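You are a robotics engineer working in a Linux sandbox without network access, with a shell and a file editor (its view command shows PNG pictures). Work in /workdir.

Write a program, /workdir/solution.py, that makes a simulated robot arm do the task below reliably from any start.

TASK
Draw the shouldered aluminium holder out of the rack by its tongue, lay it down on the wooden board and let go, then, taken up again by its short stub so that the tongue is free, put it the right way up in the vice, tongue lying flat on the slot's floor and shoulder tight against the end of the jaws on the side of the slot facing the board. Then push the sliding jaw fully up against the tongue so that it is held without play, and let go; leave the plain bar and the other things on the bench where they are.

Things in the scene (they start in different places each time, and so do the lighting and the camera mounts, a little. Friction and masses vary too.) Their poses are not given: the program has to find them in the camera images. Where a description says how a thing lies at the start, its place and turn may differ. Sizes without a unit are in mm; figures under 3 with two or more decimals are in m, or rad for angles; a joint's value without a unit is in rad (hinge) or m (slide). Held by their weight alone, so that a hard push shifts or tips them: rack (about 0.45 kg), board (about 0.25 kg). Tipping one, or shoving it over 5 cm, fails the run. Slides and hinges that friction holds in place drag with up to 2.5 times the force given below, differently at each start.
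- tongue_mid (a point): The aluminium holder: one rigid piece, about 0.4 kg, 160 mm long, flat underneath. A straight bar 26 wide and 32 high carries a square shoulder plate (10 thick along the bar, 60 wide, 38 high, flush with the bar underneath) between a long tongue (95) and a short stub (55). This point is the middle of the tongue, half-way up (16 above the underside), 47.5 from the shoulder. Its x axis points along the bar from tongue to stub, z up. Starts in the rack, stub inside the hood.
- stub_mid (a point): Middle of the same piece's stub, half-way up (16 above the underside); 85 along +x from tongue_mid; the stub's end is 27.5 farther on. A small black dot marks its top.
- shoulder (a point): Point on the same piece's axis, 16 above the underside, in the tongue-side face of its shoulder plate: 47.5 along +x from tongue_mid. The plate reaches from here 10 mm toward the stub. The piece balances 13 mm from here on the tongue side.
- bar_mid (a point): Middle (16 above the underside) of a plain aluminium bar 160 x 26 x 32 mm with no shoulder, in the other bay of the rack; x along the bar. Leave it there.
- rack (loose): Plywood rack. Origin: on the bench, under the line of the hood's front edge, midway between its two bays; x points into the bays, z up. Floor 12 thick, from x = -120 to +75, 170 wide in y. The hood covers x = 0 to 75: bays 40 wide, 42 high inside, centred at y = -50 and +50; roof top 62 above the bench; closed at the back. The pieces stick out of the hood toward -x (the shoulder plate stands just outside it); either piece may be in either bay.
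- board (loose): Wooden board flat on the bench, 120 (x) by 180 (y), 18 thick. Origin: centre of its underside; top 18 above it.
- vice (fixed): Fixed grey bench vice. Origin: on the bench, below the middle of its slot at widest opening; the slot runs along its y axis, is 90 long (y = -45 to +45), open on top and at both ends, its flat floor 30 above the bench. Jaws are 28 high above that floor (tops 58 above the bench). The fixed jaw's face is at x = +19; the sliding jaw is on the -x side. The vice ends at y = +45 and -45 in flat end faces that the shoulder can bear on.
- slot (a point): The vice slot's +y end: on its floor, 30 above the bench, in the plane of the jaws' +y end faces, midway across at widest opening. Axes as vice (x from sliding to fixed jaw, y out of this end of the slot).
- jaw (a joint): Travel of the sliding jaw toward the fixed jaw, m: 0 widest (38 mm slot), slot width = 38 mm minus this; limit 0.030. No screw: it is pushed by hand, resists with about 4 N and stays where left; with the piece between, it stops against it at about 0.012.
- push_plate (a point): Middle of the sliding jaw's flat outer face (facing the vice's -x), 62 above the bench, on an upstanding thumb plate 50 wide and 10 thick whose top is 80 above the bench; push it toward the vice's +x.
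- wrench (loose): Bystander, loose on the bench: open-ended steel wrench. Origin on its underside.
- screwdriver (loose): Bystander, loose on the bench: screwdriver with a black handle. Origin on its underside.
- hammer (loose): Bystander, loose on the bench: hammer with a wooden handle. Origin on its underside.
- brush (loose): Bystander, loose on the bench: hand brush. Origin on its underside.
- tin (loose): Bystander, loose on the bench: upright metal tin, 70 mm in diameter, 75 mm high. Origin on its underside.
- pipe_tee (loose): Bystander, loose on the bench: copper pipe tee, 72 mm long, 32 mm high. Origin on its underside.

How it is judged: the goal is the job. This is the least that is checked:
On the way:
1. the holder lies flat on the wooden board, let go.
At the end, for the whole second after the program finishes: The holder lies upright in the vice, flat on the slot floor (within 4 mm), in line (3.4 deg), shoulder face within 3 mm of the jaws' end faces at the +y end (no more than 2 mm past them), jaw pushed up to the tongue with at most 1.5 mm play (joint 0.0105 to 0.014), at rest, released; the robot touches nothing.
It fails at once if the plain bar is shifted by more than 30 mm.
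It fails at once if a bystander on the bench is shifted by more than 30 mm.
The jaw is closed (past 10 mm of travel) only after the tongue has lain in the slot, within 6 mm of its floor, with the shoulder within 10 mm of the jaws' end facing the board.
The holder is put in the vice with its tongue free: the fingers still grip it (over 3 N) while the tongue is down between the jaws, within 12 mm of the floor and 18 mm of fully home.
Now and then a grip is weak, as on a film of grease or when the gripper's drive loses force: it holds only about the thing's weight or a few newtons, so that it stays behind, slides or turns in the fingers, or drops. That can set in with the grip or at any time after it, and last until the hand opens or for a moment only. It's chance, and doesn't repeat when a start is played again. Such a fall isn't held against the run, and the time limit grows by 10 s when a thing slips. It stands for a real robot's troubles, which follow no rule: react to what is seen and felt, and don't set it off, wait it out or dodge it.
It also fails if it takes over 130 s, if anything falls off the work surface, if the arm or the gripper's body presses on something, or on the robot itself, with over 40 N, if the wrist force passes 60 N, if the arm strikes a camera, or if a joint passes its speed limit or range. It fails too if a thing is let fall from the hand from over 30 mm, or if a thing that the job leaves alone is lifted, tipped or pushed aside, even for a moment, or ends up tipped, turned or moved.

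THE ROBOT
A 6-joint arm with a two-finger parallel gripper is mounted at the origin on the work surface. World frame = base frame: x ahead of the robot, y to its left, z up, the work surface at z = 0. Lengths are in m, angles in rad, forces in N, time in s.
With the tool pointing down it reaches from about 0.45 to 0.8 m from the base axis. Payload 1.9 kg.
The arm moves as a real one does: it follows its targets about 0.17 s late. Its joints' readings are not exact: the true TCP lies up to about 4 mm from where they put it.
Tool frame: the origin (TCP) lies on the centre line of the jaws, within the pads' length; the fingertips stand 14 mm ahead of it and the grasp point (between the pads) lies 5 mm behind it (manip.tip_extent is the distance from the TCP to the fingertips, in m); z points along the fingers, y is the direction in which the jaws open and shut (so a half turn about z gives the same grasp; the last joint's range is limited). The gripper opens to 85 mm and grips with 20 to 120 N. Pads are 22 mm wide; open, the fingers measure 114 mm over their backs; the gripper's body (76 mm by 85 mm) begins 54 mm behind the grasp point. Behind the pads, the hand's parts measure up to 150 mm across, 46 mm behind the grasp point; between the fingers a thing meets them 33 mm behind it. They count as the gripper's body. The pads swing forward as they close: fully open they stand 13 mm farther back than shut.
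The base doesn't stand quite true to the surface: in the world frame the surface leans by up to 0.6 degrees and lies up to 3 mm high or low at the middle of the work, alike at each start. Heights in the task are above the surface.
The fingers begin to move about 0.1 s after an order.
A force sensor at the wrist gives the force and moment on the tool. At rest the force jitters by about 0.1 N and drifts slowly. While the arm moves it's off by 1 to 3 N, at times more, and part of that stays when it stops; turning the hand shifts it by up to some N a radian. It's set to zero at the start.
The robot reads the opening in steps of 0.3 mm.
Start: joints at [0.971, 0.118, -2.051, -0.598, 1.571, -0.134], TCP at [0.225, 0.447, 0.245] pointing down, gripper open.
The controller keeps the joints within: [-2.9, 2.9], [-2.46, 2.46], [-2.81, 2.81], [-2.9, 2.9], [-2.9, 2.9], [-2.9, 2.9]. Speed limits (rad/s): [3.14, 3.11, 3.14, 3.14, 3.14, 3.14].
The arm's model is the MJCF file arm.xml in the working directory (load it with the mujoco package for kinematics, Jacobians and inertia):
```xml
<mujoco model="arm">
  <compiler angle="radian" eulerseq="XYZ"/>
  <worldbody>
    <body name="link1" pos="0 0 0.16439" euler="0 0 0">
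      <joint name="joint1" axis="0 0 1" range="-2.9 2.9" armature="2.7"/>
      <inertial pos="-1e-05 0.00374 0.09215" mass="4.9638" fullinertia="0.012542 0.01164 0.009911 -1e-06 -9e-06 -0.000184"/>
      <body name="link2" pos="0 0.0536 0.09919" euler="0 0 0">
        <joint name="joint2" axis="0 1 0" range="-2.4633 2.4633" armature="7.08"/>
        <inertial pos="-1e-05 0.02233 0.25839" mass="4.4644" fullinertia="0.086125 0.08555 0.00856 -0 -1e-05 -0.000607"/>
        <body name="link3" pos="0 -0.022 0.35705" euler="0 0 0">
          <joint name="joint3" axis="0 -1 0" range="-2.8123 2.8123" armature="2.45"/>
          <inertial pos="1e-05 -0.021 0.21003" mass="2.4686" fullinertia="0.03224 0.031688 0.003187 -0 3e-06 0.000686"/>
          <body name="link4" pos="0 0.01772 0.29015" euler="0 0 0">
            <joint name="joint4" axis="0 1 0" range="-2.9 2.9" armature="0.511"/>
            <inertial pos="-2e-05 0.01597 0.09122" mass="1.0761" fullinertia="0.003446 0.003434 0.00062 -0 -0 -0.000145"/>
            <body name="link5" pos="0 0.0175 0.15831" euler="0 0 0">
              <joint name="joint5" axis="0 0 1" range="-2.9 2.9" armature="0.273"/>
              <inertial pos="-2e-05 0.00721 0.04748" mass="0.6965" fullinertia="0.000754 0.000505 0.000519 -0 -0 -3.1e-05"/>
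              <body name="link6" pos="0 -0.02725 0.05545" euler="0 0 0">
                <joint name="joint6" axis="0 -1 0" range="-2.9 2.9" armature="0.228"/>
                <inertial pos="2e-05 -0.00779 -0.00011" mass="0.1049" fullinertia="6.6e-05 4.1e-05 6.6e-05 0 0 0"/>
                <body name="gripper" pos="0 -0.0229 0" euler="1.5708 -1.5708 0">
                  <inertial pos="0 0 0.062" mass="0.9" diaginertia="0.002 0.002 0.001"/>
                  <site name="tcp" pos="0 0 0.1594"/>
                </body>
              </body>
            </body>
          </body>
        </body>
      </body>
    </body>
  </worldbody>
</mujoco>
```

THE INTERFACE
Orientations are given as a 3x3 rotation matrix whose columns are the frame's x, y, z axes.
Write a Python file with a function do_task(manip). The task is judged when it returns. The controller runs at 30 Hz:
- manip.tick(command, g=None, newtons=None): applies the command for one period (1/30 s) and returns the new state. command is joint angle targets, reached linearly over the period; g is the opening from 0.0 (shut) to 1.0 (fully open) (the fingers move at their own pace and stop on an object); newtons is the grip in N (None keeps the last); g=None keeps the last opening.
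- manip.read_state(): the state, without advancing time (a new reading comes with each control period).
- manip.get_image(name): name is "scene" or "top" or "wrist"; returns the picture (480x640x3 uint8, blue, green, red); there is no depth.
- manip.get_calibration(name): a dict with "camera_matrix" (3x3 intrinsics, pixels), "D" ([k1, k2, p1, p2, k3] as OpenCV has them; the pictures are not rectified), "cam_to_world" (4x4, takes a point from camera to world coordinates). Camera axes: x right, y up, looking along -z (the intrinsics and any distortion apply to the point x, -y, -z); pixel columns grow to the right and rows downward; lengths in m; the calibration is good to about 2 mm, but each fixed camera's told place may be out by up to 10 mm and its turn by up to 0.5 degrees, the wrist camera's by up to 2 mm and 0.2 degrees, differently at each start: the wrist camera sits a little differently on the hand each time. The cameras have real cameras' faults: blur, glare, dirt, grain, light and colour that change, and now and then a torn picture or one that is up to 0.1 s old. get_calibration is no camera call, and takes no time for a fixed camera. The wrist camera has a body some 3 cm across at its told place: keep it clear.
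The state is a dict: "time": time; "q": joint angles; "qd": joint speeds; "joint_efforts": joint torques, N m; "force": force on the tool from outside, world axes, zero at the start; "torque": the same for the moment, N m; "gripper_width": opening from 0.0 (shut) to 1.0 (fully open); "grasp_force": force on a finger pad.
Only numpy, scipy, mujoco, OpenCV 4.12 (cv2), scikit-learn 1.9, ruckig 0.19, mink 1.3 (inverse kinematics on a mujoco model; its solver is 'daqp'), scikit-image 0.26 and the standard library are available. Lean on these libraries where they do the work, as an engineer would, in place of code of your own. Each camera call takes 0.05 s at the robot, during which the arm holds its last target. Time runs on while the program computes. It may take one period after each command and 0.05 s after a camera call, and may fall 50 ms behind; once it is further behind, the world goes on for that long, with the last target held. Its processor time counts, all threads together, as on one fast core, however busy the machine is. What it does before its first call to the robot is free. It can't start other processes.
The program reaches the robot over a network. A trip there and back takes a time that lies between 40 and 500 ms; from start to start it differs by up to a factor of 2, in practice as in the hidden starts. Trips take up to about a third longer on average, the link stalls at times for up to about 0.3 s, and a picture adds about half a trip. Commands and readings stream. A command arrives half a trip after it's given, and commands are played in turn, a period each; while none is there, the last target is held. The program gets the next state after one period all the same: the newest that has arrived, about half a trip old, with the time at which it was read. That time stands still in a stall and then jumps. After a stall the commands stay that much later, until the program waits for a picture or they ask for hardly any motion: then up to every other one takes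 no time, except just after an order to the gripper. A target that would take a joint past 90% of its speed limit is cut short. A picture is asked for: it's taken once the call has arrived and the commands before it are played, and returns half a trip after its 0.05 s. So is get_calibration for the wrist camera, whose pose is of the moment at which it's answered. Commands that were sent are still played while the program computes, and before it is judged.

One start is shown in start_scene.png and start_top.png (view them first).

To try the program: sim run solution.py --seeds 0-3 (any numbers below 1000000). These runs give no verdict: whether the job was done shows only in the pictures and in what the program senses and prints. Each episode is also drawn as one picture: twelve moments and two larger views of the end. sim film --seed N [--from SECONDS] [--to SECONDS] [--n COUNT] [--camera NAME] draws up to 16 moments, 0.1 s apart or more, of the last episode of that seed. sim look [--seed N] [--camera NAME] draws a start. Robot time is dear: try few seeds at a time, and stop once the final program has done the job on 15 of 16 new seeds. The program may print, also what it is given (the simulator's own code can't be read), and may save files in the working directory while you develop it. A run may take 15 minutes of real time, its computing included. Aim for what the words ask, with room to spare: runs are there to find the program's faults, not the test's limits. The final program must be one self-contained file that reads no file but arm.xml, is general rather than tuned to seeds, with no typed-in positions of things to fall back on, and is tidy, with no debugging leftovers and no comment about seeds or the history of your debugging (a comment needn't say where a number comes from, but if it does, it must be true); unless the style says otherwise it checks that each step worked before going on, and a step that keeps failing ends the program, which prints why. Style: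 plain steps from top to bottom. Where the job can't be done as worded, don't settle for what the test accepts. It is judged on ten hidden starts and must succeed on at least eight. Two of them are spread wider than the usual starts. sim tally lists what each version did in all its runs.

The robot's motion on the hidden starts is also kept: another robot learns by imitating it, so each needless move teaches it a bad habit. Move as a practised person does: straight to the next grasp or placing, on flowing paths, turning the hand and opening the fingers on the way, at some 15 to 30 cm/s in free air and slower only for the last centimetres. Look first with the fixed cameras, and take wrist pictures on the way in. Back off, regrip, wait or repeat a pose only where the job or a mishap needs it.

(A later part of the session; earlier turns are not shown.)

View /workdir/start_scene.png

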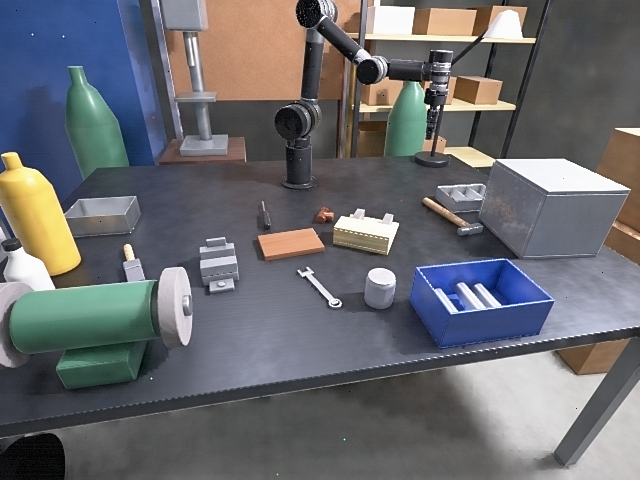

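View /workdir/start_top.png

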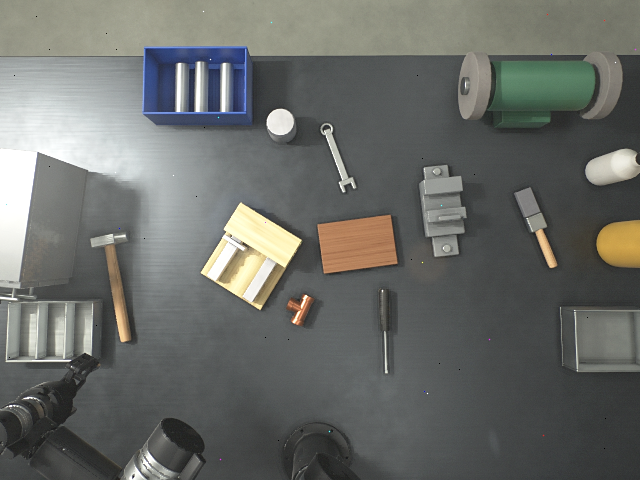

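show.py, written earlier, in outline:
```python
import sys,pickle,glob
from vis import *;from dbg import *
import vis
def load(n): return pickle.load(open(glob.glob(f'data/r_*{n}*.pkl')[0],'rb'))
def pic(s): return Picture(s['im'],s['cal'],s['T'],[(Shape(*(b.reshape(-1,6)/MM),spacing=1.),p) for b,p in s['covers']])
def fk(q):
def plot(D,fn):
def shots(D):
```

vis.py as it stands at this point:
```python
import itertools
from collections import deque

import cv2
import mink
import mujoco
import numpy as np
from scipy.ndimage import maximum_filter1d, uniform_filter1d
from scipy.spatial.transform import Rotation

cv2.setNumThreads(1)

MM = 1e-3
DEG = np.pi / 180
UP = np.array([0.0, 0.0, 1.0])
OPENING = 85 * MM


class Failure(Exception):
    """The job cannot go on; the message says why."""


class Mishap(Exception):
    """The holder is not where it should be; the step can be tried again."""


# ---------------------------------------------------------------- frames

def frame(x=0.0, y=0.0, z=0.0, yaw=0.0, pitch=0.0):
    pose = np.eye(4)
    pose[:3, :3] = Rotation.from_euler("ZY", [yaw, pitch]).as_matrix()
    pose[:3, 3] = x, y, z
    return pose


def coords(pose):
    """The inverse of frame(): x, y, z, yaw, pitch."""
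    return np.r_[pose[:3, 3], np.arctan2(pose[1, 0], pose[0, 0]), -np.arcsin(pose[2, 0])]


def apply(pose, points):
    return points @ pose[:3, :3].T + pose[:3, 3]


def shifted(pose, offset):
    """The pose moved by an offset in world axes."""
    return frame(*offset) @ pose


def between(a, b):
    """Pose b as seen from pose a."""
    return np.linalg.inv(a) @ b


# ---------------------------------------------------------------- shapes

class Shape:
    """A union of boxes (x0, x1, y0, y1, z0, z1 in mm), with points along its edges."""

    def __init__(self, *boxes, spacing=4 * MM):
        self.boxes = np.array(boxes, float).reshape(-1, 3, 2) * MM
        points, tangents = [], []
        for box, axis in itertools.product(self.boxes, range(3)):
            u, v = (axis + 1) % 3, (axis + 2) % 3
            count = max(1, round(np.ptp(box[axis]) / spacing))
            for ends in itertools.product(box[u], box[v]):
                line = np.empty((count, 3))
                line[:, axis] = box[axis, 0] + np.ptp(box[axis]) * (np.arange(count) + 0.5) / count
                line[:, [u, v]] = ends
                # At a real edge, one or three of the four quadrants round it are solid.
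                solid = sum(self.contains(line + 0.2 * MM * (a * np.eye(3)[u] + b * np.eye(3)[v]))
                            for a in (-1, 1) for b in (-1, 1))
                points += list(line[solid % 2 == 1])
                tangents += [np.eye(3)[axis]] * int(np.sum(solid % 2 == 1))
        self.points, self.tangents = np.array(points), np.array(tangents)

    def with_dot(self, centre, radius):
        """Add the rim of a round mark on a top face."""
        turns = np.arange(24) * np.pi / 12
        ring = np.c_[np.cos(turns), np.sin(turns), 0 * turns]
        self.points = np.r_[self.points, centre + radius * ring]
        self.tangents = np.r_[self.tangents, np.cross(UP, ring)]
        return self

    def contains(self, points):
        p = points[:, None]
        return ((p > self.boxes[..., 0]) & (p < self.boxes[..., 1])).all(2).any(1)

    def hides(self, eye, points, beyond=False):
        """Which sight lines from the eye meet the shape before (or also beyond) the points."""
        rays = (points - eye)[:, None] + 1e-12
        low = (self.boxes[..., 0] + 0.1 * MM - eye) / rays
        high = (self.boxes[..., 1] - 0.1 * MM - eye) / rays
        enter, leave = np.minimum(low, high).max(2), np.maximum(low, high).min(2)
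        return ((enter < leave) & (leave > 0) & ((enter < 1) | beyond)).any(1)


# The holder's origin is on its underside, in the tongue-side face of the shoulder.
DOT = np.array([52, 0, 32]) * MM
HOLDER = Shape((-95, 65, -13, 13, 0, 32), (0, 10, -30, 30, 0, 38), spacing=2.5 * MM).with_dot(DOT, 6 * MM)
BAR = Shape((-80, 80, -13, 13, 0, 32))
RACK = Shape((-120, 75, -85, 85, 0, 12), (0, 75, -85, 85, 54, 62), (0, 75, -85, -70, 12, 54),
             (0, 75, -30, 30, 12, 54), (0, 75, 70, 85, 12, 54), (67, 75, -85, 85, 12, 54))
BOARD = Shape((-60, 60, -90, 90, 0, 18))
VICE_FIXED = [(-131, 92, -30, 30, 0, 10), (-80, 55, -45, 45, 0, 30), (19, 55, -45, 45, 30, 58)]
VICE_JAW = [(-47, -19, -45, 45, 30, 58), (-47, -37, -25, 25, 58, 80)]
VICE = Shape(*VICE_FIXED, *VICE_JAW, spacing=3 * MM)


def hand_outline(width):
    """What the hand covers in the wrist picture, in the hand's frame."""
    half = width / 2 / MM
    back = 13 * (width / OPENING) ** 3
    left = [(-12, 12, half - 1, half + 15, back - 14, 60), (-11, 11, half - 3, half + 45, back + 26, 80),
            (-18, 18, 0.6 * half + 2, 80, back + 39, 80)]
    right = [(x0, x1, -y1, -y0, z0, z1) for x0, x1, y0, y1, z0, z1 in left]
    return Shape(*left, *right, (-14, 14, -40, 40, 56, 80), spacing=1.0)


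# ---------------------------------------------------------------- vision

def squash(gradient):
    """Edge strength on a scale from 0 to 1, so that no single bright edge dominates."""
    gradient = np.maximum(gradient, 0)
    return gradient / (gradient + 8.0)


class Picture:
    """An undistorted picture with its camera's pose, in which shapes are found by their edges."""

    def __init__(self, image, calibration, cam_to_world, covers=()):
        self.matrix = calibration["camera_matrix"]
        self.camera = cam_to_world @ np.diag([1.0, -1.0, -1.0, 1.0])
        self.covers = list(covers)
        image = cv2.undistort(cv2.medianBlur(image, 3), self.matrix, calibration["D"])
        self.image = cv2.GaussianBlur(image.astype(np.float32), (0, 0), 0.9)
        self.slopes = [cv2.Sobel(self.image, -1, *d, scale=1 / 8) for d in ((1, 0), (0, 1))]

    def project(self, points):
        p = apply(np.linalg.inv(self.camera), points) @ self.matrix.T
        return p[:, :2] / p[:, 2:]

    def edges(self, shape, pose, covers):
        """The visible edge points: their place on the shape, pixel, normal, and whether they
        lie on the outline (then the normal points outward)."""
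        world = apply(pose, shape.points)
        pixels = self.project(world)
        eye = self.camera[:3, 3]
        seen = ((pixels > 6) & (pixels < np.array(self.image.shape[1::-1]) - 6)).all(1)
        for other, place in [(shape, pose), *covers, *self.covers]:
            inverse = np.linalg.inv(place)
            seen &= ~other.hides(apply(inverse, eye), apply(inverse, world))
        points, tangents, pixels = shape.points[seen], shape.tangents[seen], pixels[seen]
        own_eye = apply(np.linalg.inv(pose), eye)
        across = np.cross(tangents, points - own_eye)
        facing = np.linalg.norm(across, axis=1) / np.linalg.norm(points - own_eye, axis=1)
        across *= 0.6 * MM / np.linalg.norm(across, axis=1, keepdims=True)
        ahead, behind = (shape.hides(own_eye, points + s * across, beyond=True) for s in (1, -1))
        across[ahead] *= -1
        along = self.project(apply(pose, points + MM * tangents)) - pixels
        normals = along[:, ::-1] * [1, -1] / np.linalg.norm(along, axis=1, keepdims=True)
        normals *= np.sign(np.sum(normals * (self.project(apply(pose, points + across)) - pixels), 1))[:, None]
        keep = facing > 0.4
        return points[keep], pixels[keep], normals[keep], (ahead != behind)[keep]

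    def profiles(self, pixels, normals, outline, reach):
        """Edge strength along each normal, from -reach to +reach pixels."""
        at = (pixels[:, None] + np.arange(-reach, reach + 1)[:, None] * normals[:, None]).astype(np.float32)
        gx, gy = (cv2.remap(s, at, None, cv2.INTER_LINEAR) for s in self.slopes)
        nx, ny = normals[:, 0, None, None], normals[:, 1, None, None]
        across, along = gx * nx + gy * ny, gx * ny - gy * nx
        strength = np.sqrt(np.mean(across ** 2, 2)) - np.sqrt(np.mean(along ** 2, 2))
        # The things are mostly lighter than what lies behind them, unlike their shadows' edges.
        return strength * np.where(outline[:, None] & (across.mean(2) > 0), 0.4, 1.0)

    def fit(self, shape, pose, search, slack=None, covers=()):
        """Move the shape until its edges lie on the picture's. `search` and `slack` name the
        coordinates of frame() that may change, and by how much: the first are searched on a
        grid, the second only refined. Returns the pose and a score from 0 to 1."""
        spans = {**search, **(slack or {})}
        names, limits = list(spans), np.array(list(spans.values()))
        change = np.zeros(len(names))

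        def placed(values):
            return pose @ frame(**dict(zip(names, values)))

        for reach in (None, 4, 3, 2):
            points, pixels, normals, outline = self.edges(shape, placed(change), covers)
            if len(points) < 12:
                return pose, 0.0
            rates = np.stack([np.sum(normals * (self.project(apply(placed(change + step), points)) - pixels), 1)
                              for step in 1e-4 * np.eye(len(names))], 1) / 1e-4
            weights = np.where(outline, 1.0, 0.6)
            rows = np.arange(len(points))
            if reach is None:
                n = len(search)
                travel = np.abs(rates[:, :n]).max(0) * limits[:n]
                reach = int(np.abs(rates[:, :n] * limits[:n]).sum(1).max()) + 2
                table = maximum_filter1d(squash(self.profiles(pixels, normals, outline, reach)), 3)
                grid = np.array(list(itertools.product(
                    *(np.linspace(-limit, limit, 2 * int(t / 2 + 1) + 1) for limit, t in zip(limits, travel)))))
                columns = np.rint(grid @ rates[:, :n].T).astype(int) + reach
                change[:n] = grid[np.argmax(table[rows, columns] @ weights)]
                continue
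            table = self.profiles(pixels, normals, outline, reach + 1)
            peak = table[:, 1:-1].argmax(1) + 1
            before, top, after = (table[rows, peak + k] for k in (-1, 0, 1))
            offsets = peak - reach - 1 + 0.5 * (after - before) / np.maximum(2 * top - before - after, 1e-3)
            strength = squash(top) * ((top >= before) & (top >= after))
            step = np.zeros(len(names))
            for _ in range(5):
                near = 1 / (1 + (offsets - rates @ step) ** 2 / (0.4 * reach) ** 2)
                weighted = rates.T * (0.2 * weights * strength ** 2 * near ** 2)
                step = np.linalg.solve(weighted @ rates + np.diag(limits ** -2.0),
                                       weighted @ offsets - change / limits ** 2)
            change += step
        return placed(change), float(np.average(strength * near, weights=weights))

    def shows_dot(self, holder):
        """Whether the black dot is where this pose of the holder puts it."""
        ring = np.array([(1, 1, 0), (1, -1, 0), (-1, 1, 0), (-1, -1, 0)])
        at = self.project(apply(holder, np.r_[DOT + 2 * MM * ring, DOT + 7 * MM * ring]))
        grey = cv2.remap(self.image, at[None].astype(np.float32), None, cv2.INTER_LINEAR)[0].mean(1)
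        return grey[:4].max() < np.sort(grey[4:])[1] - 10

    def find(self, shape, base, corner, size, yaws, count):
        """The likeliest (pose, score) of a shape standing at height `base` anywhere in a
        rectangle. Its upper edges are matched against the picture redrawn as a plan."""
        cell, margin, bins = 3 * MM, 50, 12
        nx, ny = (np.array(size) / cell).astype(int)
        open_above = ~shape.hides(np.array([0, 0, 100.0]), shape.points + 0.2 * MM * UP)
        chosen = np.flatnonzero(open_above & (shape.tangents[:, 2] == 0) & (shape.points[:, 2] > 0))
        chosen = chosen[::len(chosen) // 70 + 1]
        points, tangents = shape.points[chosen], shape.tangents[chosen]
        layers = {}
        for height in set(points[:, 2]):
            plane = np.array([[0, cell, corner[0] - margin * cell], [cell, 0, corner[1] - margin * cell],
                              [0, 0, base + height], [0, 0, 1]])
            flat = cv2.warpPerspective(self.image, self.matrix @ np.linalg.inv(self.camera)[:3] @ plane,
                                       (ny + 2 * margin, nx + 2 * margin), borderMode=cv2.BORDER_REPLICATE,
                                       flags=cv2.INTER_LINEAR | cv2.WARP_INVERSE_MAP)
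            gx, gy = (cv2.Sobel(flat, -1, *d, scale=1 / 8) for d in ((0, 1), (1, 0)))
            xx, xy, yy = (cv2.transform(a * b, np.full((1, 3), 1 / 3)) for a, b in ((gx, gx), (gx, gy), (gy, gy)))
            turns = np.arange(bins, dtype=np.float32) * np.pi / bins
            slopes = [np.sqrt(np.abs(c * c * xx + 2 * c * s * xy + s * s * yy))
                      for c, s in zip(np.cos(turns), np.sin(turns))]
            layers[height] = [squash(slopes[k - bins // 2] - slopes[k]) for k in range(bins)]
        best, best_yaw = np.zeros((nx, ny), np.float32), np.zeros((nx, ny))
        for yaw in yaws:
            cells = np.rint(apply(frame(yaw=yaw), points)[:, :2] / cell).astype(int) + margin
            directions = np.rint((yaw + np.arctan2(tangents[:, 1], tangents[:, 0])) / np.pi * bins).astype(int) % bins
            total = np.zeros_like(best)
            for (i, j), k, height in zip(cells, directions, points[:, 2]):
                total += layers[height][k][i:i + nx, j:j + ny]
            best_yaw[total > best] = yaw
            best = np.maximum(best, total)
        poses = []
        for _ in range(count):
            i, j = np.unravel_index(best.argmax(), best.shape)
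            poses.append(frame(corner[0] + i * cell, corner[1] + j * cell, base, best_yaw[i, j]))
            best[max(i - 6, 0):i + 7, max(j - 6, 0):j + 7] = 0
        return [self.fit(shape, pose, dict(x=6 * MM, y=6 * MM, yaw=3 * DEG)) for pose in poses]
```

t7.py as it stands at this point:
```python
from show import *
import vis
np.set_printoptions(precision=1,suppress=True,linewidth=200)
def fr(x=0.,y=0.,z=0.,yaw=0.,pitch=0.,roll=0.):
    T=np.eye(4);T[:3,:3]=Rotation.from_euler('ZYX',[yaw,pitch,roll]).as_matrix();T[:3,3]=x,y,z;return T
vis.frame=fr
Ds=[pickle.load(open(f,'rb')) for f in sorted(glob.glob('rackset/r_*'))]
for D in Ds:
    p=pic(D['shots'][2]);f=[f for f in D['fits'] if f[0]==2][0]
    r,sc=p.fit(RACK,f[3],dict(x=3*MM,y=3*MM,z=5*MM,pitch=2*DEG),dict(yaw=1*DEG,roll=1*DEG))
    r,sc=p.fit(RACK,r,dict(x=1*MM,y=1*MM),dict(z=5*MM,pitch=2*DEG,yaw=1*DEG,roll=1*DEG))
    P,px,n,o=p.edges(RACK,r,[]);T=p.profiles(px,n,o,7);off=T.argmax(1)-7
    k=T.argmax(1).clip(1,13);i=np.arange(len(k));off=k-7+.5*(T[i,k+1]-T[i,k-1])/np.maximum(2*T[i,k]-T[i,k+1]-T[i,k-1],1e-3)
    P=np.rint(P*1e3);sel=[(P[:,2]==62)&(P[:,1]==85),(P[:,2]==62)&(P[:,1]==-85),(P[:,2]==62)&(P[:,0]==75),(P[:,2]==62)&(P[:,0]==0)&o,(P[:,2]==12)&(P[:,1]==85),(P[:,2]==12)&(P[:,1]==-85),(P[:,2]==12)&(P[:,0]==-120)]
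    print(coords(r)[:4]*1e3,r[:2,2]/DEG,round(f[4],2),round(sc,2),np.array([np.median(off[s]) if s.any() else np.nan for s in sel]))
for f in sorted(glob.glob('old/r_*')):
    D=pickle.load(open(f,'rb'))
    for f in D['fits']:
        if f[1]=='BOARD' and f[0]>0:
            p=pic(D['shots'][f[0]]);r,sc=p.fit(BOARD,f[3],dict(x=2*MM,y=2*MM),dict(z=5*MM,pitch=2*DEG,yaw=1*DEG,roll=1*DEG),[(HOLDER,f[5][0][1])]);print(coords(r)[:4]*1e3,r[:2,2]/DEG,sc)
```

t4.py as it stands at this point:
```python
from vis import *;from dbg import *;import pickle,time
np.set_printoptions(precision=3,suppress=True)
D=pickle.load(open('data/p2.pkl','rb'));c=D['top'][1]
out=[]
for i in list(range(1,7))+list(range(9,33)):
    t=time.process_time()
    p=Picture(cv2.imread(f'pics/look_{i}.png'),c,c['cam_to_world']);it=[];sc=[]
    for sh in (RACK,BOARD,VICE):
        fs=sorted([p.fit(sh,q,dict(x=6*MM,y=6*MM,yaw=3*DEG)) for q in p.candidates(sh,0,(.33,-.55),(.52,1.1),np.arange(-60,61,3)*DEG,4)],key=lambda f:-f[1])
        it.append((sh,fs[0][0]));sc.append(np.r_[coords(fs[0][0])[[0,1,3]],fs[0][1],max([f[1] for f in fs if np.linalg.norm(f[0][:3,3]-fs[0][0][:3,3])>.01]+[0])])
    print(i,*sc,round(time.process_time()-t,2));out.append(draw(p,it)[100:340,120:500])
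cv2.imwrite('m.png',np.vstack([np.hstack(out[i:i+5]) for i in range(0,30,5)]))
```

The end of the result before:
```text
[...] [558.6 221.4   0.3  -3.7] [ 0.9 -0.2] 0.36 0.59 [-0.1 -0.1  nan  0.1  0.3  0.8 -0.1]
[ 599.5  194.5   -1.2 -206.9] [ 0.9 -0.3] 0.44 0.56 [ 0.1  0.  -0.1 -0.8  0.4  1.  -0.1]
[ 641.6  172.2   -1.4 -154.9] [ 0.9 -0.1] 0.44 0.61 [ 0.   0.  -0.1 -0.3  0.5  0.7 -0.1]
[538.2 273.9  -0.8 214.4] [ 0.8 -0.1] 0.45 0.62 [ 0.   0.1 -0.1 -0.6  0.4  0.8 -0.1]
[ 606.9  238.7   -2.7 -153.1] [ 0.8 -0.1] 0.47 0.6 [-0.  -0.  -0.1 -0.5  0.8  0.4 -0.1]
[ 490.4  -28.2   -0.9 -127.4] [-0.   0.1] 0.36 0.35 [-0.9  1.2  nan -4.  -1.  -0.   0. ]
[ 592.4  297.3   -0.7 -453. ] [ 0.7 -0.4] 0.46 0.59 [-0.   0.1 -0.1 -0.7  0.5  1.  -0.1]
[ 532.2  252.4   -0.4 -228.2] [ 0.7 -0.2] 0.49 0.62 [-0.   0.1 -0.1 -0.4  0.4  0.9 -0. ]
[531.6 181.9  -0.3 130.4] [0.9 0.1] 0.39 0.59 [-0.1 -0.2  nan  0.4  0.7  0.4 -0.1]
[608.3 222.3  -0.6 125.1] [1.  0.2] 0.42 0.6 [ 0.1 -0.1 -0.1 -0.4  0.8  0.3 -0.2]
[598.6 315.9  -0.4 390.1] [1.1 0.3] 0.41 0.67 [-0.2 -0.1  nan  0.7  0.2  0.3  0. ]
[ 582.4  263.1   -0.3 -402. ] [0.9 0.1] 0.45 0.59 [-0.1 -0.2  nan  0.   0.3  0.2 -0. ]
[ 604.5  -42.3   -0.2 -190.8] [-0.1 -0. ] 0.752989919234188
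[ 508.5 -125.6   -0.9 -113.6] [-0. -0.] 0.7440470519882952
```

```bash
cd /workdir; python - <<'E'
s=open('vis.py').read()
a=s.index("    def fit(self");b=s.index("    def shows_dot")
s=s[:a]+'''    def fit(self, shape, pose, search, slack=None, covers=()):
        """Move the shape until its edges lie on the picture's. `search` and `slack` name the
        coordinates of frame() that may change, and by how much; those in `slack` are left
        alone in the first, widest stage. Returns the pose and a score from 0 to 1."""
        spans = {**search, **(slack or {})}
        names, limits = list(spans), np.array(list(spans.values()))
        change = np.zeros(len(names))

        def placed(values):
            return pose @ frame(**dict(zip(names, values)))

        for stage in ("wide", "narrow", "refine", "refine"):
            points, pixels, normals, outline = self.edges(shape, placed(change), covers)
            if len(points) < 12:
                return pose, 0.0
            # Pixels that each edge point moves along its normal, per unit of each coordinate.
            rates = np.stack([np.sum(normals * (self.project(apply(placed(change + step), points)) - pixels), 1)
                              for step in 1e-4 * np.eye(len(names))], 1) / 1e-4
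            weights = np.where(outline, 1.0, 0.6)
            rows, fastest = np.arange(len(points)), np.abs(rates).max(0) + 1e-9
            if stage != "refine":
                ranges = limits * np.isin(names, list(search)) if stage == "wide" else np.minimum(limits, 4 / fastest)
                grid = np.array(list(itertools.product(*(np.linspace(-span, span, 2 * int(np.ceil(span * rate / 2.1)) + 1)
                                                         for span, rate in zip(ranges, fastest)))))
                reach = int((np.abs(rates) @ ranges).max()) + 2
                table = maximum_filter1d(squash(self.profiles(pixels, normals, outline, reach)), 3)
                change += grid[np.argmax(table[rows, np.rint(grid @ rates.T).astype(int) + reach] @ weights)]
                continue
            table = self.profiles(pixels, normals, outline, 4)
            peak = table[:, 1:-1].argmax(1) + 1
            before, top, after = (table[rows, peak + k] for k in (-1, 0, 1))
            offsets = peak - 4 + 0.5 * (after - before) / np.maximum(2 * top - before - after, 1e-3)
            strength = squash(top) * ((top >= before) & (top >= after))
            step = np.zeros(len(names))
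            for _ in range(5):
                near = 1 / (1 + (offsets - rates @ step) ** 2 / 1.3 ** 2)
                weighted = rates.T * (0.5 * weights * strength * near ** 2)
                step = np.linalg.solve(weighted @ rates + np.diag(limits ** -2.0),
                                       weighted @ offsets - change / limits ** 2)
            change += step
        return placed(change), float(np.average(strength * near, weights=weights))

    def colours(self, points):
        return cv2.remap(self.image, self.project(points)[None].astype(np.float32), None, cv2.INTER_LINEAR)[0]

'''+s[b:]
s=s.replace('''        at = self.project(apply(holder, np.r_[DOT + 2 * MM * ring, DOT + 7 * MM * ring]))
        grey = cv2.remap(self.image, at[None].astype(np.float32), None, cv2.INTER_LINEAR)[0].mean(1)
''','''        grey = self.colours(apply(holder, np.r_[DOT + 2 * MM * ring, DOT + 7 * MM * ring])).mean(1)
''')
a=s.index("BAR = ");b=s.index("BOARD = ")
s=s[:a]+'''SHOULDER = Shape((0, 10, -30, 30, 32, 38), spacing=2 * MM)
RACK = Shape((-121.5, 0, -86, 86, 0, 12), (0, 75, -85, 85, 0, 62))
HOOD = Shape((-2, 75, -85, 85, 0, 62))
'''+s[b:]
open('vis.py','w').write(s)
E
cat > t8.py <<'E'
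from show import *
import time
np.set_printoptions(precision=2,suppress=True,linewidth=200)
Ds=[pickle.load(open(f,'rb')) for f in sorted(glob.glob('rackset/r_*'))+sorted(glob.glob('old/r_*'))]
for D in Ds:
  for k in (1,):
    p=pic(D['shots'][k]);f=[f for f in D['fits'] if f[0]==k][0];t=time.process_time()
    r,sc=p.fit(RACK,f[2],dict(x=25*MM,y=25*MM,yaw=2.5*DEG),dict(z=5*MM));t1=time.process_time()
    R=[p.fit(SHOULDER,r@frame(-26*MM,b,.012),dict(x=11*MM,y=6*MM),None,[(HOOD,r)]) for b in BAYS]
    h,hs=p.fit(HOLDER,max(R,key=lambda f:f[1])[0],dict(x=3*MM,y=3*MM),dict(yaw=1*DEG),[(HOOD,r)])
    print(coords(r)[:4]*1e3,round(sc,2),np.array([s for _,s in R]),coords(between(r,h))[:4]*1e3,round(hs,2),round(t1-t,2),round(time.process_time()-t1,2))
# colour
c=Ds[0]['shots'][0]
tops=[pic(D['shots'][0]) for D in Ds]+[Picture(cv2.imread(f'pics/look_{i}.png'),c['cal'],c['T']) for i in list(range(1,7))+list(range(9,33))]
g=np.array([(x,y,0) for x in np.linspace(-1,1,5) for y in np.linspace(-1,1,9)])
def hood(p,q): return np.median(p.colours(apply(q,g*[.028,.07,0]+[.037,0,.062]))[:,2])/255
def warm(p,q):
    c=p.colours(apply(q,g*[.045,.075,0]+[0,0,.018]));return np.mean((c[:,2]-c[:,0])/(c[:,2]+c[:,0]))
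for p in tops:
    R,B=[p.find(s,0.,*WORK_AREA,np.arange(-60,61,3)*DEG,6) for s in (RACK,BOARD)]
    P=sorted([(a[1]+b[1],hood(p,a[0]),warm(p,b[0]),a[0][1,3]-b[0][1,3]) for a in R for b in B if np.linalg.norm((a[0]-b[0])[:2,3])>.13],reverse=True)
    print(np.array([q for q in P if q[3]>0][0]),np.array(([q for q in P if q[3]<0]+[()])[0]))
E
export OMP_NUM_THREADS=1 OPENBLAS_NUM_THREADS=1; python t8.py
```

```text
[672.7  252.08  -3.88  65.48] 0.69 [0.29 0.14] [-31.96 -50.5   12.    14.84] 0.4 0.15 0.01
[596.13 278.13  -2.01 121.83] 0.66 [0.11 0.33] [-18.22  52.07  12.     1.14] 0.45 0.07 0.01
[ 542.02  237.43   -3.5  -269.2 ] 0.67 [0.1  0.25] [-16.64  52.24  12.   -10.73] 0.49 0.07 0.01
[ 615.32  357.99   -3.32 -186.46] 0.65 [0.24 0.09] [-27.35 -49.26  12.     9.05] 0.37 0.07 0.01
[559.65 221.13  -0.54  -4.04] 0.65 [0.33 0.1 ] [-29.79 -49.64  12.    10.42] 0.46 0.07 0.01
[ 600.58  193.96   -1.95 -207.53] 0.64 [0.13 0.26] [-19.11  50.14  12.    -4.24] 0.45 0.07 0.01
[ 642.4   171.83   -2.32 -155.36] 0.66 [0.09 0.31] [-18.3   48.72  12.    -8.6 ] 0.49 0.07 0.01
[539.17 273.63  -1.59 213.45] 0.7 [0.32 0.12] [-32.72 -49.06  12.    14.95] 0.39 0.07 0.01
[ 607.75  238.42   -3.56 -154.07] 0.67 [0.13 0.32] [-15.6   52.    12.    22.68] 0.46 0.07 0.01
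[ 494.16  -26.63    2.48 -128.97] 0.37 [0.18 0.23] [-16.42  52.11  12.     1.81] 0.06 0.07 0.01
[ 593.03  296.5    -1.65 -452.53] 0.68 [0.28 0.13] [-31.5  -47.28  12.     1.63] 0.4 0.07 0.02
[ 533.06  252.     -1.06 -227.54] 0.69 [0.33 0.15] [-31.1  -52.09  12.     1.39] 0.4 0.07 0.01
[532.47 181.81  -1.16 129.97] 0.65 [0.08 0.25] [-16.81  39.78  12.    -2.64] 0.15 0.07 0.01
[609.25 222.17  -1.5  124.56] 0.66 [0.12 0.25] [-15.99  39.07  12.    -3.04] 0.19 0.07 0.01
[599.68 315.88  -1.59 389.12] 0.63 [0.36 0.14] [-30.09 -52.67  12.    28.76] 0.44 0.07 0.01
[ 583.27  262.74   -1.03 -401.18] 0.61 [0.07 0.33] [-20.14  53.18  12.   -24.38] 0.39 0.07 0.01
[ 568.18  220.75   -1.06 -113.12] 0.66 [0.28 0.04] [-26.72 -49.55  12.   -11.69] 0.34 0.06 0.01
[ 615.15  358.43   -3.   -185.79] 0.68 [0.23 0.1 ] [-27.46 -49.46  12.     9.39] 0.33 0.07 0.01
[ 503.69  344.99   -1.83 -155.93] 0.67 [0.11 0.38] [-17.32  53.07  12.     3.74] 0.42 0.07 0.01
[596.68 278.57  -1.63 120.34] 0.68 [0.1  0.33] [-19.89  51.92  12.    -3.66] 0.41 0.07 0.01
[1.41 1.   0.14 0.28] [ 0.91  0.43  0.04 -0.3 ]
[1.45 1.   0.18 0.4 ] [ 0.92  0.47  0.06 -0.4 ]
[1.34 1.   0.23 0.25] [ 0.79  0.38  0.08 -0.27]
[1.39 1.   0.26 0.43] [ 0.82  0.37  0.1  -0.45]
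[1.33 0.76 0.32 0.23] [ 0.79  0.19  0.15 -0.23]
[1.44 1.   0.24 0.21] [ 0.83  0.44  0.07 -0.23]
[1.53 1.   0.23 0.26] [ 0.95  0.34  0.09 -0.28]
[1.44 1.   0.17 0.33] [ 0.89  0.46  0.07 -0.34]
[1.42 1.   0.23 0.31] [ 0.87  0.46  0.06 -0.33]
[0.71 1.   0.01 0.25] [ 0.55  0.88  0.   -0.25]
[1.47 1.   0.17 0.34] [ 0.82  0.6   0.05 -0.33]
[1.38 1.   0.26 0.35] [ 0.79  0.4   0.09 -0.35]
[1.41 0.94 0.25 0.25] [ 0.86  0.29  0.07 -0.25]
[1.44 1.   0.21 0.2 ] [ 0.94  0.45  0.09 -0.2 ]
[1.41 1.   0.1  0.34] [ 0.91  0.55  0.07 -0.32]
[1.44 1.   0.24 0.34] [ 0.8   0.38  0.05 -0.35]
[1.34 1.   0.26 0.26] [ 0.74  0.38  0.05 -0.28]
[1.39 1.   0.26 0.43] [ 0.82  0.37  0.1  -0.45]
[1.42 1.   0.17 0.3 ] [ 0.87  0.56  0.04 -0.31]
[1.45 1.   0.18 0.4 ] [ 0.92  0.47  0.06 -0.4 ]
[1.34 1.   0.26 0.26] [ 0.77  0.39  0.05 -0.29]
[1.22 1.   0.17 0.3 ] [ 0.83  0.56  0.03 -0.31]
[1.3  1.   0.25 0.42] [ 0.81  0.37  0.1  -0.44]
[1.2  1.   0.24 0.39] [ 0.85  0.31  0.08 -0.43]
[1.11 1.   0.21 0.25] [ 0.81  0.4   0.05 -0.26]
[1.34 1.   0.04 0.28] [ 0.9   0.56  0.02 -0.3 ]
[1.38 1.   0.28 0.22] [ 0.86  0.36  0.12 -0.23]
[1.42 1.   0.28 0.2 ] [ 0.86  0.37  0.09 -0.24]
[1.45 0.95 0.28 0.25] [ 0.9   0.31  0.1  -0.28]
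[1.26 1.   0.2  0.33] [ 0.88  0.43  0.07 -0.33]
[1.19 1.   0.21 0.31] [ 0.89  0.49  0.05 -0.33]
[0.95 1.   0.09 0.25] [ 0.66  1.   -0.14 -0.01]
[1.47 1.   0.25 0.34] [ 0.8   0.5   0.07 -0.33]
[1.19 1.   0.22 0.34] [ 0.8   0.49  0.07 -0.34]
[1.31 1.   0.07 0.25] [ 0.88  0.64  0.03 -0.26]
[1.2  1.   0.21 0.2 ] [ 0.92  0.45  0.08 -0.19]
[1.24 1.   0.14 0.33] [ 0.93  0.5   0.08 -0.3 ]
[1.33 1.   0.24 0.34] [ 0.86  0.37  0.06 -0.36]
[1.17 1.   0.08 0.21] [ 0.9   0.63  0.05 -0.23]
[1.16 1.   0.23 0.37] [ 0.79  0.49  0.04 -0.38]
[1.24 1.   0.18 0.24] [ 0.8   0.48  0.03 -0.25]
[1.33 1.   0.18 0.22] [ 0.95  0.49  0.07 -0.21]
[1.42 1.   0.27 0.35] [ 0.88  0.3   0.06 -0.36]
[1.02 1.   0.29 0.39] [ 0.73  0.38  0.07 -0.38]
[1.38 1.   0.31 0.24] [ 0.76  0.34  0.07 -0.24]
[1.19 1.   0.26 0.31] [ 0.95  0.37  0.1  -0.28]
[1.12 1.   0.14 0.37] [ 0.9   0.45  0.04 -0.36]
[1.28 1.   0.28 0.3 ] [ 0.81  0.39  0.1  -0.32]
[1.15 1.   0.25 0.23] [ 0.84  0.47  0.07 -0.21]
[1.34 1.   0.21 0.26] [ 0.98  0.58  0.02 -0.25]
```

```bash
cd /workdir; cat > t9.py <<'E'
from show import *
np.set_printoptions(precision=2,suppress=True,linewidth=200)
Ds=[pickle.load(open(f,'rb')) for f in sorted(glob.glob('rackset/r_*'))+sorted(glob.glob('old/r_*'))]
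k=(SHOULDER.tangents[:,1]==1)&(SHOULDER.points[:,2]>.035);SHOULDER.points=SHOULDER.points[k];SHOULDER.tangents=SHOULDER.tangents[k]
for D in Ds:
  for k in (1,):
    p=pic(D['shots'][k]);f=[f for f in D['fits'] if f[0]==k][0]
    r,sc=p.fit(RACK,f[2],dict(x=25*MM,y=25*MM,yaw=2.5*DEG),dict(z=5*MM))
    R=[p.fit(SHOULDER,r@frame(-25*MM,b,.012),dict(x=12*MM),dict(yaw=1*DEG),[(HOOD,r)]) for b in BAYS]
    h,hs=p.fit(HOLDER,max(R,key=lambda f:f[1])[0],dict(x=3*MM,y=5*MM,yaw=2*DEG),None,[(HOOD,r)])
    print(np.array([s for _,s in R]),coords(between(r,h))[:4]*1e3,round(hs,2))
D=Ds[9];p=pic(D['shots'][0])
F=[p.find(s,0.,*WORK_AREA,np.arange(-60,61,3)*DEG,6) for s in (RACK,BOARD,VICE)]
for f in F: print([(coords(a)[[0,1,3]],round(b,2)) for a,b in f])
cv2.imwrite('m.png',np.hstack([cv2.resize(D['shots'][0]['im'],None,fx=1.5,fy=1.5),cv2.resize(((p.image/255)**5*255).astype(np.uint8),None,fx=1.5,fy=1.5)]))
E
export OMP_NUM_THREADS=1 OPENBLAS_NUM_THREADS=1; python t9.py
```

View /workdir/m.png

```text
[0.5  0.13] [-31.93 -50.52  12.    18.04] 0.4
[0.08 0.4 ] [-19.79  52.    12.    -0.48] 0.47
[0.05 0.47] [-16.68  52.22  12.   -11.28] 0.49
[0.33 0.03] [-27.33 -49.22  12.     9.71] 0.37
[0.45 0.04] [-29.78 -49.59  12.    11.24] 0.46
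[0.04 0.45] [-19.11  50.16  12.    -4.15] 0.45
[0.02 0.4 ] [-19.79  48.69  12.   -10.09] 0.5
[0.48 0.08] [-32.69 -48.89  12.    17.61] 0.4
[0.03 0.38] [-16.99  52.01  12.    23.4 ] 0.48
[0.13 0.29] [-22.44  51.99  12.    10.15] 0.09
[0.49 0.1 ] [-31.49 -47.32  12.     0.82] 0.4
[0.43 0.06] [-31.11 -52.09  12.     1.43] 0.4
[0.1  0.52] [-16.64  51.79  12.    -9.52] 0.41
[0.1  0.52] [-17.    53.07  12.    15.66] 0.44
[0.55 0.07] [-30.05 -52.6   12.    30.41] 0.44
[0.05 0.38] [-19.87  53.22  12.   -42.63] 0.43
[0.36 0.  ] [-26.5  -49.72  12.   -16.31] 0.34
[0.34 0.03] [-27.31 -48.89  12.    15.21] 0.33
[0.05 0.56] [-17.32  51.48  12.    -3.2 ] 0.37
[0.07 0.42] [-19.86  51.92  12.    -3.94] 0.41
[(array([ 0.49, -0.03, -0.13]), 0.26), (array([ 0.48, -0.05, -0.14]), 0.2), (array([ 0.48, -0.09, -0.15]), 0.14), (array([ 0.49, -0.02, -0.13]), 0.23), (array([0.47, 0.24, 0.25]), 0.26), (array([ 0.49,  0.01, -0.13]), 0.17)]
[(array([ 0.43, -0.02, -0.13]), 0.46), (array([ 0.42, -0.04, -0.13]), 0.29), (array([0.41, 0.22, 0.25]), 0.29), (array([ 0.43,  0.01, -0.13]), 0.27), (array([0.85, 0.25, 0.01]), 0.23), (array([ 0.43,  0.02, -0.13]), 0.23)]
[(array([ 0.63, -0.19,  0.05]), 0.33), (array([ 0.53, -0.06, -0.12]), 0.1), (array([ 0.85,  0.22, -0.12]), 0.1), (array([ 0.85,  0.25, -0.01]), 0.12), (array([0.81, 0.21, 0.01]), 0.1), (array([ 0.54,  0.03, -0.1 ]), 0.12)]
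```

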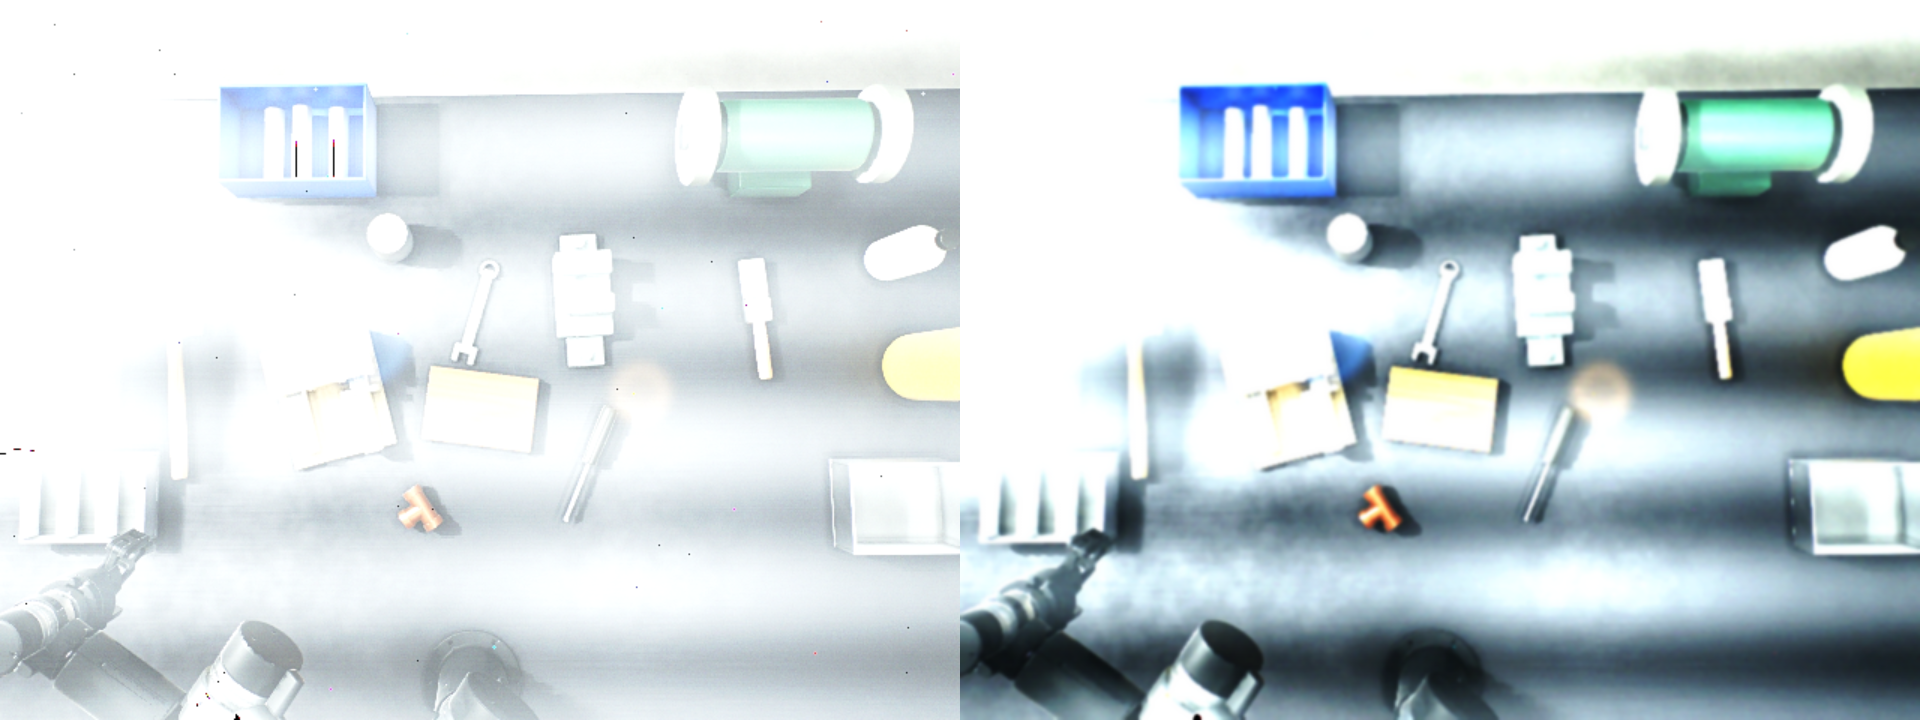

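```bash
cd /workdir; python - <<'E'
s=open('vis.py').read()
s=s.replace('''        self.slopes = [cv2.Sobel(self.image, -1, *d, scale=1 / 8) for d in ((1, 0), (0, 1))]
''','''        # Glare leaves little room below white, so edges count for more there.
        self.gain = np.clip(110 / (265 - cv2.blur(self.image, (31, 31))), 1, 4)
        self.slopes = [self.gain * cv2.Sobel(self.image, -1, *d, scale=1 / 8) for d in ((1, 0), (0, 1))]
''')
s=s.replace('''            flat = cv2.warpPerspective(self.image, self.matrix @ np.linalg.inv(self.camera)[:3] @ plane,
                                       (ny + 2 * margin, nx + 2 * margin), borderMode=cv2.BORDER_REPLICATE,
                                       flags=cv2.INTER_LINEAR | cv2.WARP_INVERSE_MAP)
            gx, gy = (cv2.Sobel(flat, -1, *d, scale=1 / 8) for d in ((0, 1), (1, 0)))
''','''            flat, gain = (cv2.warpPerspective(image, self.matrix @ np.linalg.inv(self.camera)[:3] @ plane,
                                              (ny + 2 * margin, nx + 2 * margin), borderMode=cv2.BORDER_REPLICATE,
                                              flags=cv2.INTER_LINEAR | cv2.WARP_INVERSE_MAP)
                          for image in (self.image, self.gain))
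            gx, gy = (gain * cv2.Sobel(flat, -1, *d, scale=1 / 8) for d in ((0, 1), (1, 0)))
''')
open('vis.py','w').write(s)
E
for s in 2 3 5 11 12 18 23 29; do sim look --seed $s --camera scene; done >/dev/null
cat > t10.py <<'E'
from show import *
import time
np.set_printoptions(precision=2,suppress=True,linewidth=200)
def trio(p):
    fits=[p.find(s,0.,*WORK_AREA,np.arange(-60,61,3)*DEG,6) for s in (RACK,BOARD,VICE)]
    T=sorted([t for t in itertools.product(*fits) if all(np.linalg.norm((a - b)[:2, 3]) > 0.13 for (a, _), (b, _) in itertools.combinations(t, 2))],key=lambda t:-sum(s for _,s in t))
    alt=next((t for t in T if max(np.linalg.norm((a[0]-b[0])[:2,3]) for a,b in zip(t,T[0]))>.03),T[-1])
    print(np.array([s for _,s in T[0]]),np.array([s for _,s in alt]),np.array([q[1,3] for q,_ in T[0]]));return T[0]
Ds=[pickle.load(open(f,'rb')) for f in sorted(glob.glob('rackset/r_*'))]
t=time.process_time()
for D in Ds: trio(pic(D['shots'][0]))
print((time.process_time()-t)/16)
c=Ds[0]['shots'][0]
for i in (6,14,16,17,21,22,26): trio(Picture(cv2.imread(f'pics/look_{i}.png'),c['cal'],c['T']))
print('scene');out=[]
P=[pickle.load(open(f,'rb')) for f in sorted(glob.glob('data/probe*'))]
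S=[(d['scene'][0],d['scene_cal']) for d in P]+[(cv2.imread(f'pics/look_{i}.png'),P[1]['scene_cal']) for i in range(33,41)]
for im,c in S:
    p=Picture(im,c,c['cam_to_world']);T=trio(p);p.image=(p.image/255)**.6*255;out.append(draw(p,[(s,q) for s,(q,_) in zip((RACK,BOARD,VICE),T)],1.5)[220:520,130:770])
cv2.imwrite('m.png',grid(out))
E
export OMP_NUM_THREADS=1 OPENBLAS_NUM_THREADS=1; python t10.py
```

View /workdir/m.png

```text
[0.66 0.82 0.58] [0.37 0.82 0.58] [ 0.25 -0.04 -0.22]
[0.71 0.82 0.6 ] [0.71 0.82 0.26] [ 0.27 -0.13 -0.34]
[0.67 0.71 0.6 ] [0.44 0.71 0.6 ] [ 0.23 -0.02 -0.21]
[0.62 0.82 0.59] [0.62 0.82 0.26] [ 0.36 -0.07 -0.4 ]
[0.61 0.72 0.46] [0.61 0.72 0.21] [ 0.22 -0.01 -0.19]
[0.68 0.81 0.58] [0.68 0.81 0.24] [ 0.19 -0.02 -0.34]
[0.74 0.82 0.53] [0.74 0.82 0.25] [ 0.16 -0.1  -0.29]
[0.7  0.82 0.62] [0.37 0.82 0.62] [ 0.28 -0.06 -0.24]
[0.68 0.8  0.56] [0.68 0.8  0.26] [ 0.23 -0.08 -0.31]
[0.4  0.71 0.5 ] [0.39 0.45 0.5 ] [ 0.24 -0.02 -0.19]
[0.73 0.84 0.63] [0.73 0.84 0.29] [ 0.3  -0.04 -0.27]
[0.67 0.76 0.53] [0.35 0.76 0.53] [ 0.26 -0.09 -0.34]
[0.68 0.74 0.52] [0.68 0.74 0.24] [ 0.19 -0.06 -0.3 ]
[0.71 0.78 0.61] [0.44 0.78 0.61] [ 0.22  0.02 -0.17]
[0.67 0.85 0.61] [0.67 0.85 0.27] [ 0.31 -0.03 -0.39]
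[0.7  0.77 0.57] [0.36 0.77 0.57] [ 0.27 -0.07 -0.41]
0.27264987787499995
[0.63 0.85 0.61] [0.35 0.85 0.61] [ 0.25 -0.04 -0.22]
[0.5  0.7  0.55] [0.24 0.7  0.55] [ 0.21 -0.03 -0.21]
[0.51 0.76 0.52] [0.29 0.76 0.52] [ 0.24 -0.1  -0.35]
[0.66 0.82 0.63] [0.29 0.82 0.63] [ 0.18 -0.07 -0.3 ]
[0.52 0.76 0.61] [0.28 0.76 0.61] [ 0.21  0.   -0.19]
[0.49 0.76 0.52] [0.28 0.76 0.52] [ 0.3  -0.07 -0.35]
[0.43 0.65 0.47] [0.26 0.65 0.47] [ 0.35 -0.04 -0.23]
scene
[0.46 0.46 0.45] [0.46 0.35 0.45] [ 0.23 -0.04 -0.38]
[0.57 0.57 0.23] [0.57 0.57 0.15] [ 0.34  0.04 -0.17]
[0.38 0.54 0.39] [0.27 0.54 0.39] [ 0.39 -0.04 -0.37]
[0.4  0.53 0.44] [0.4  0.53 0.28] [ 0.3  -0.1  -0.31]
[0.33 0.65 0.51] [0.21 0.65 0.51] [ 0.25 -0.03 -0.21]
[0.55 0.55 0.57] [0.55 0.55 0.34] [ 0.25 -0.   -0.19]
[0.47 0.54 0.42] [0.33 0.53 0.42] [ 0.3  -0.02 -0.25]
[0.54 0.55 0.49] [0.54 0.55 0.3 ] [ 0.25  0.04 -0.15]
[0.35 0.47 0.36] [0.35 0.47 0.29] [ 0.36 -0.02 -0.2 ]
[0.44 0.37 0.3 ] [0.32 0.45 0.3 ] [ 0.15 -0.1  -0.25]
```

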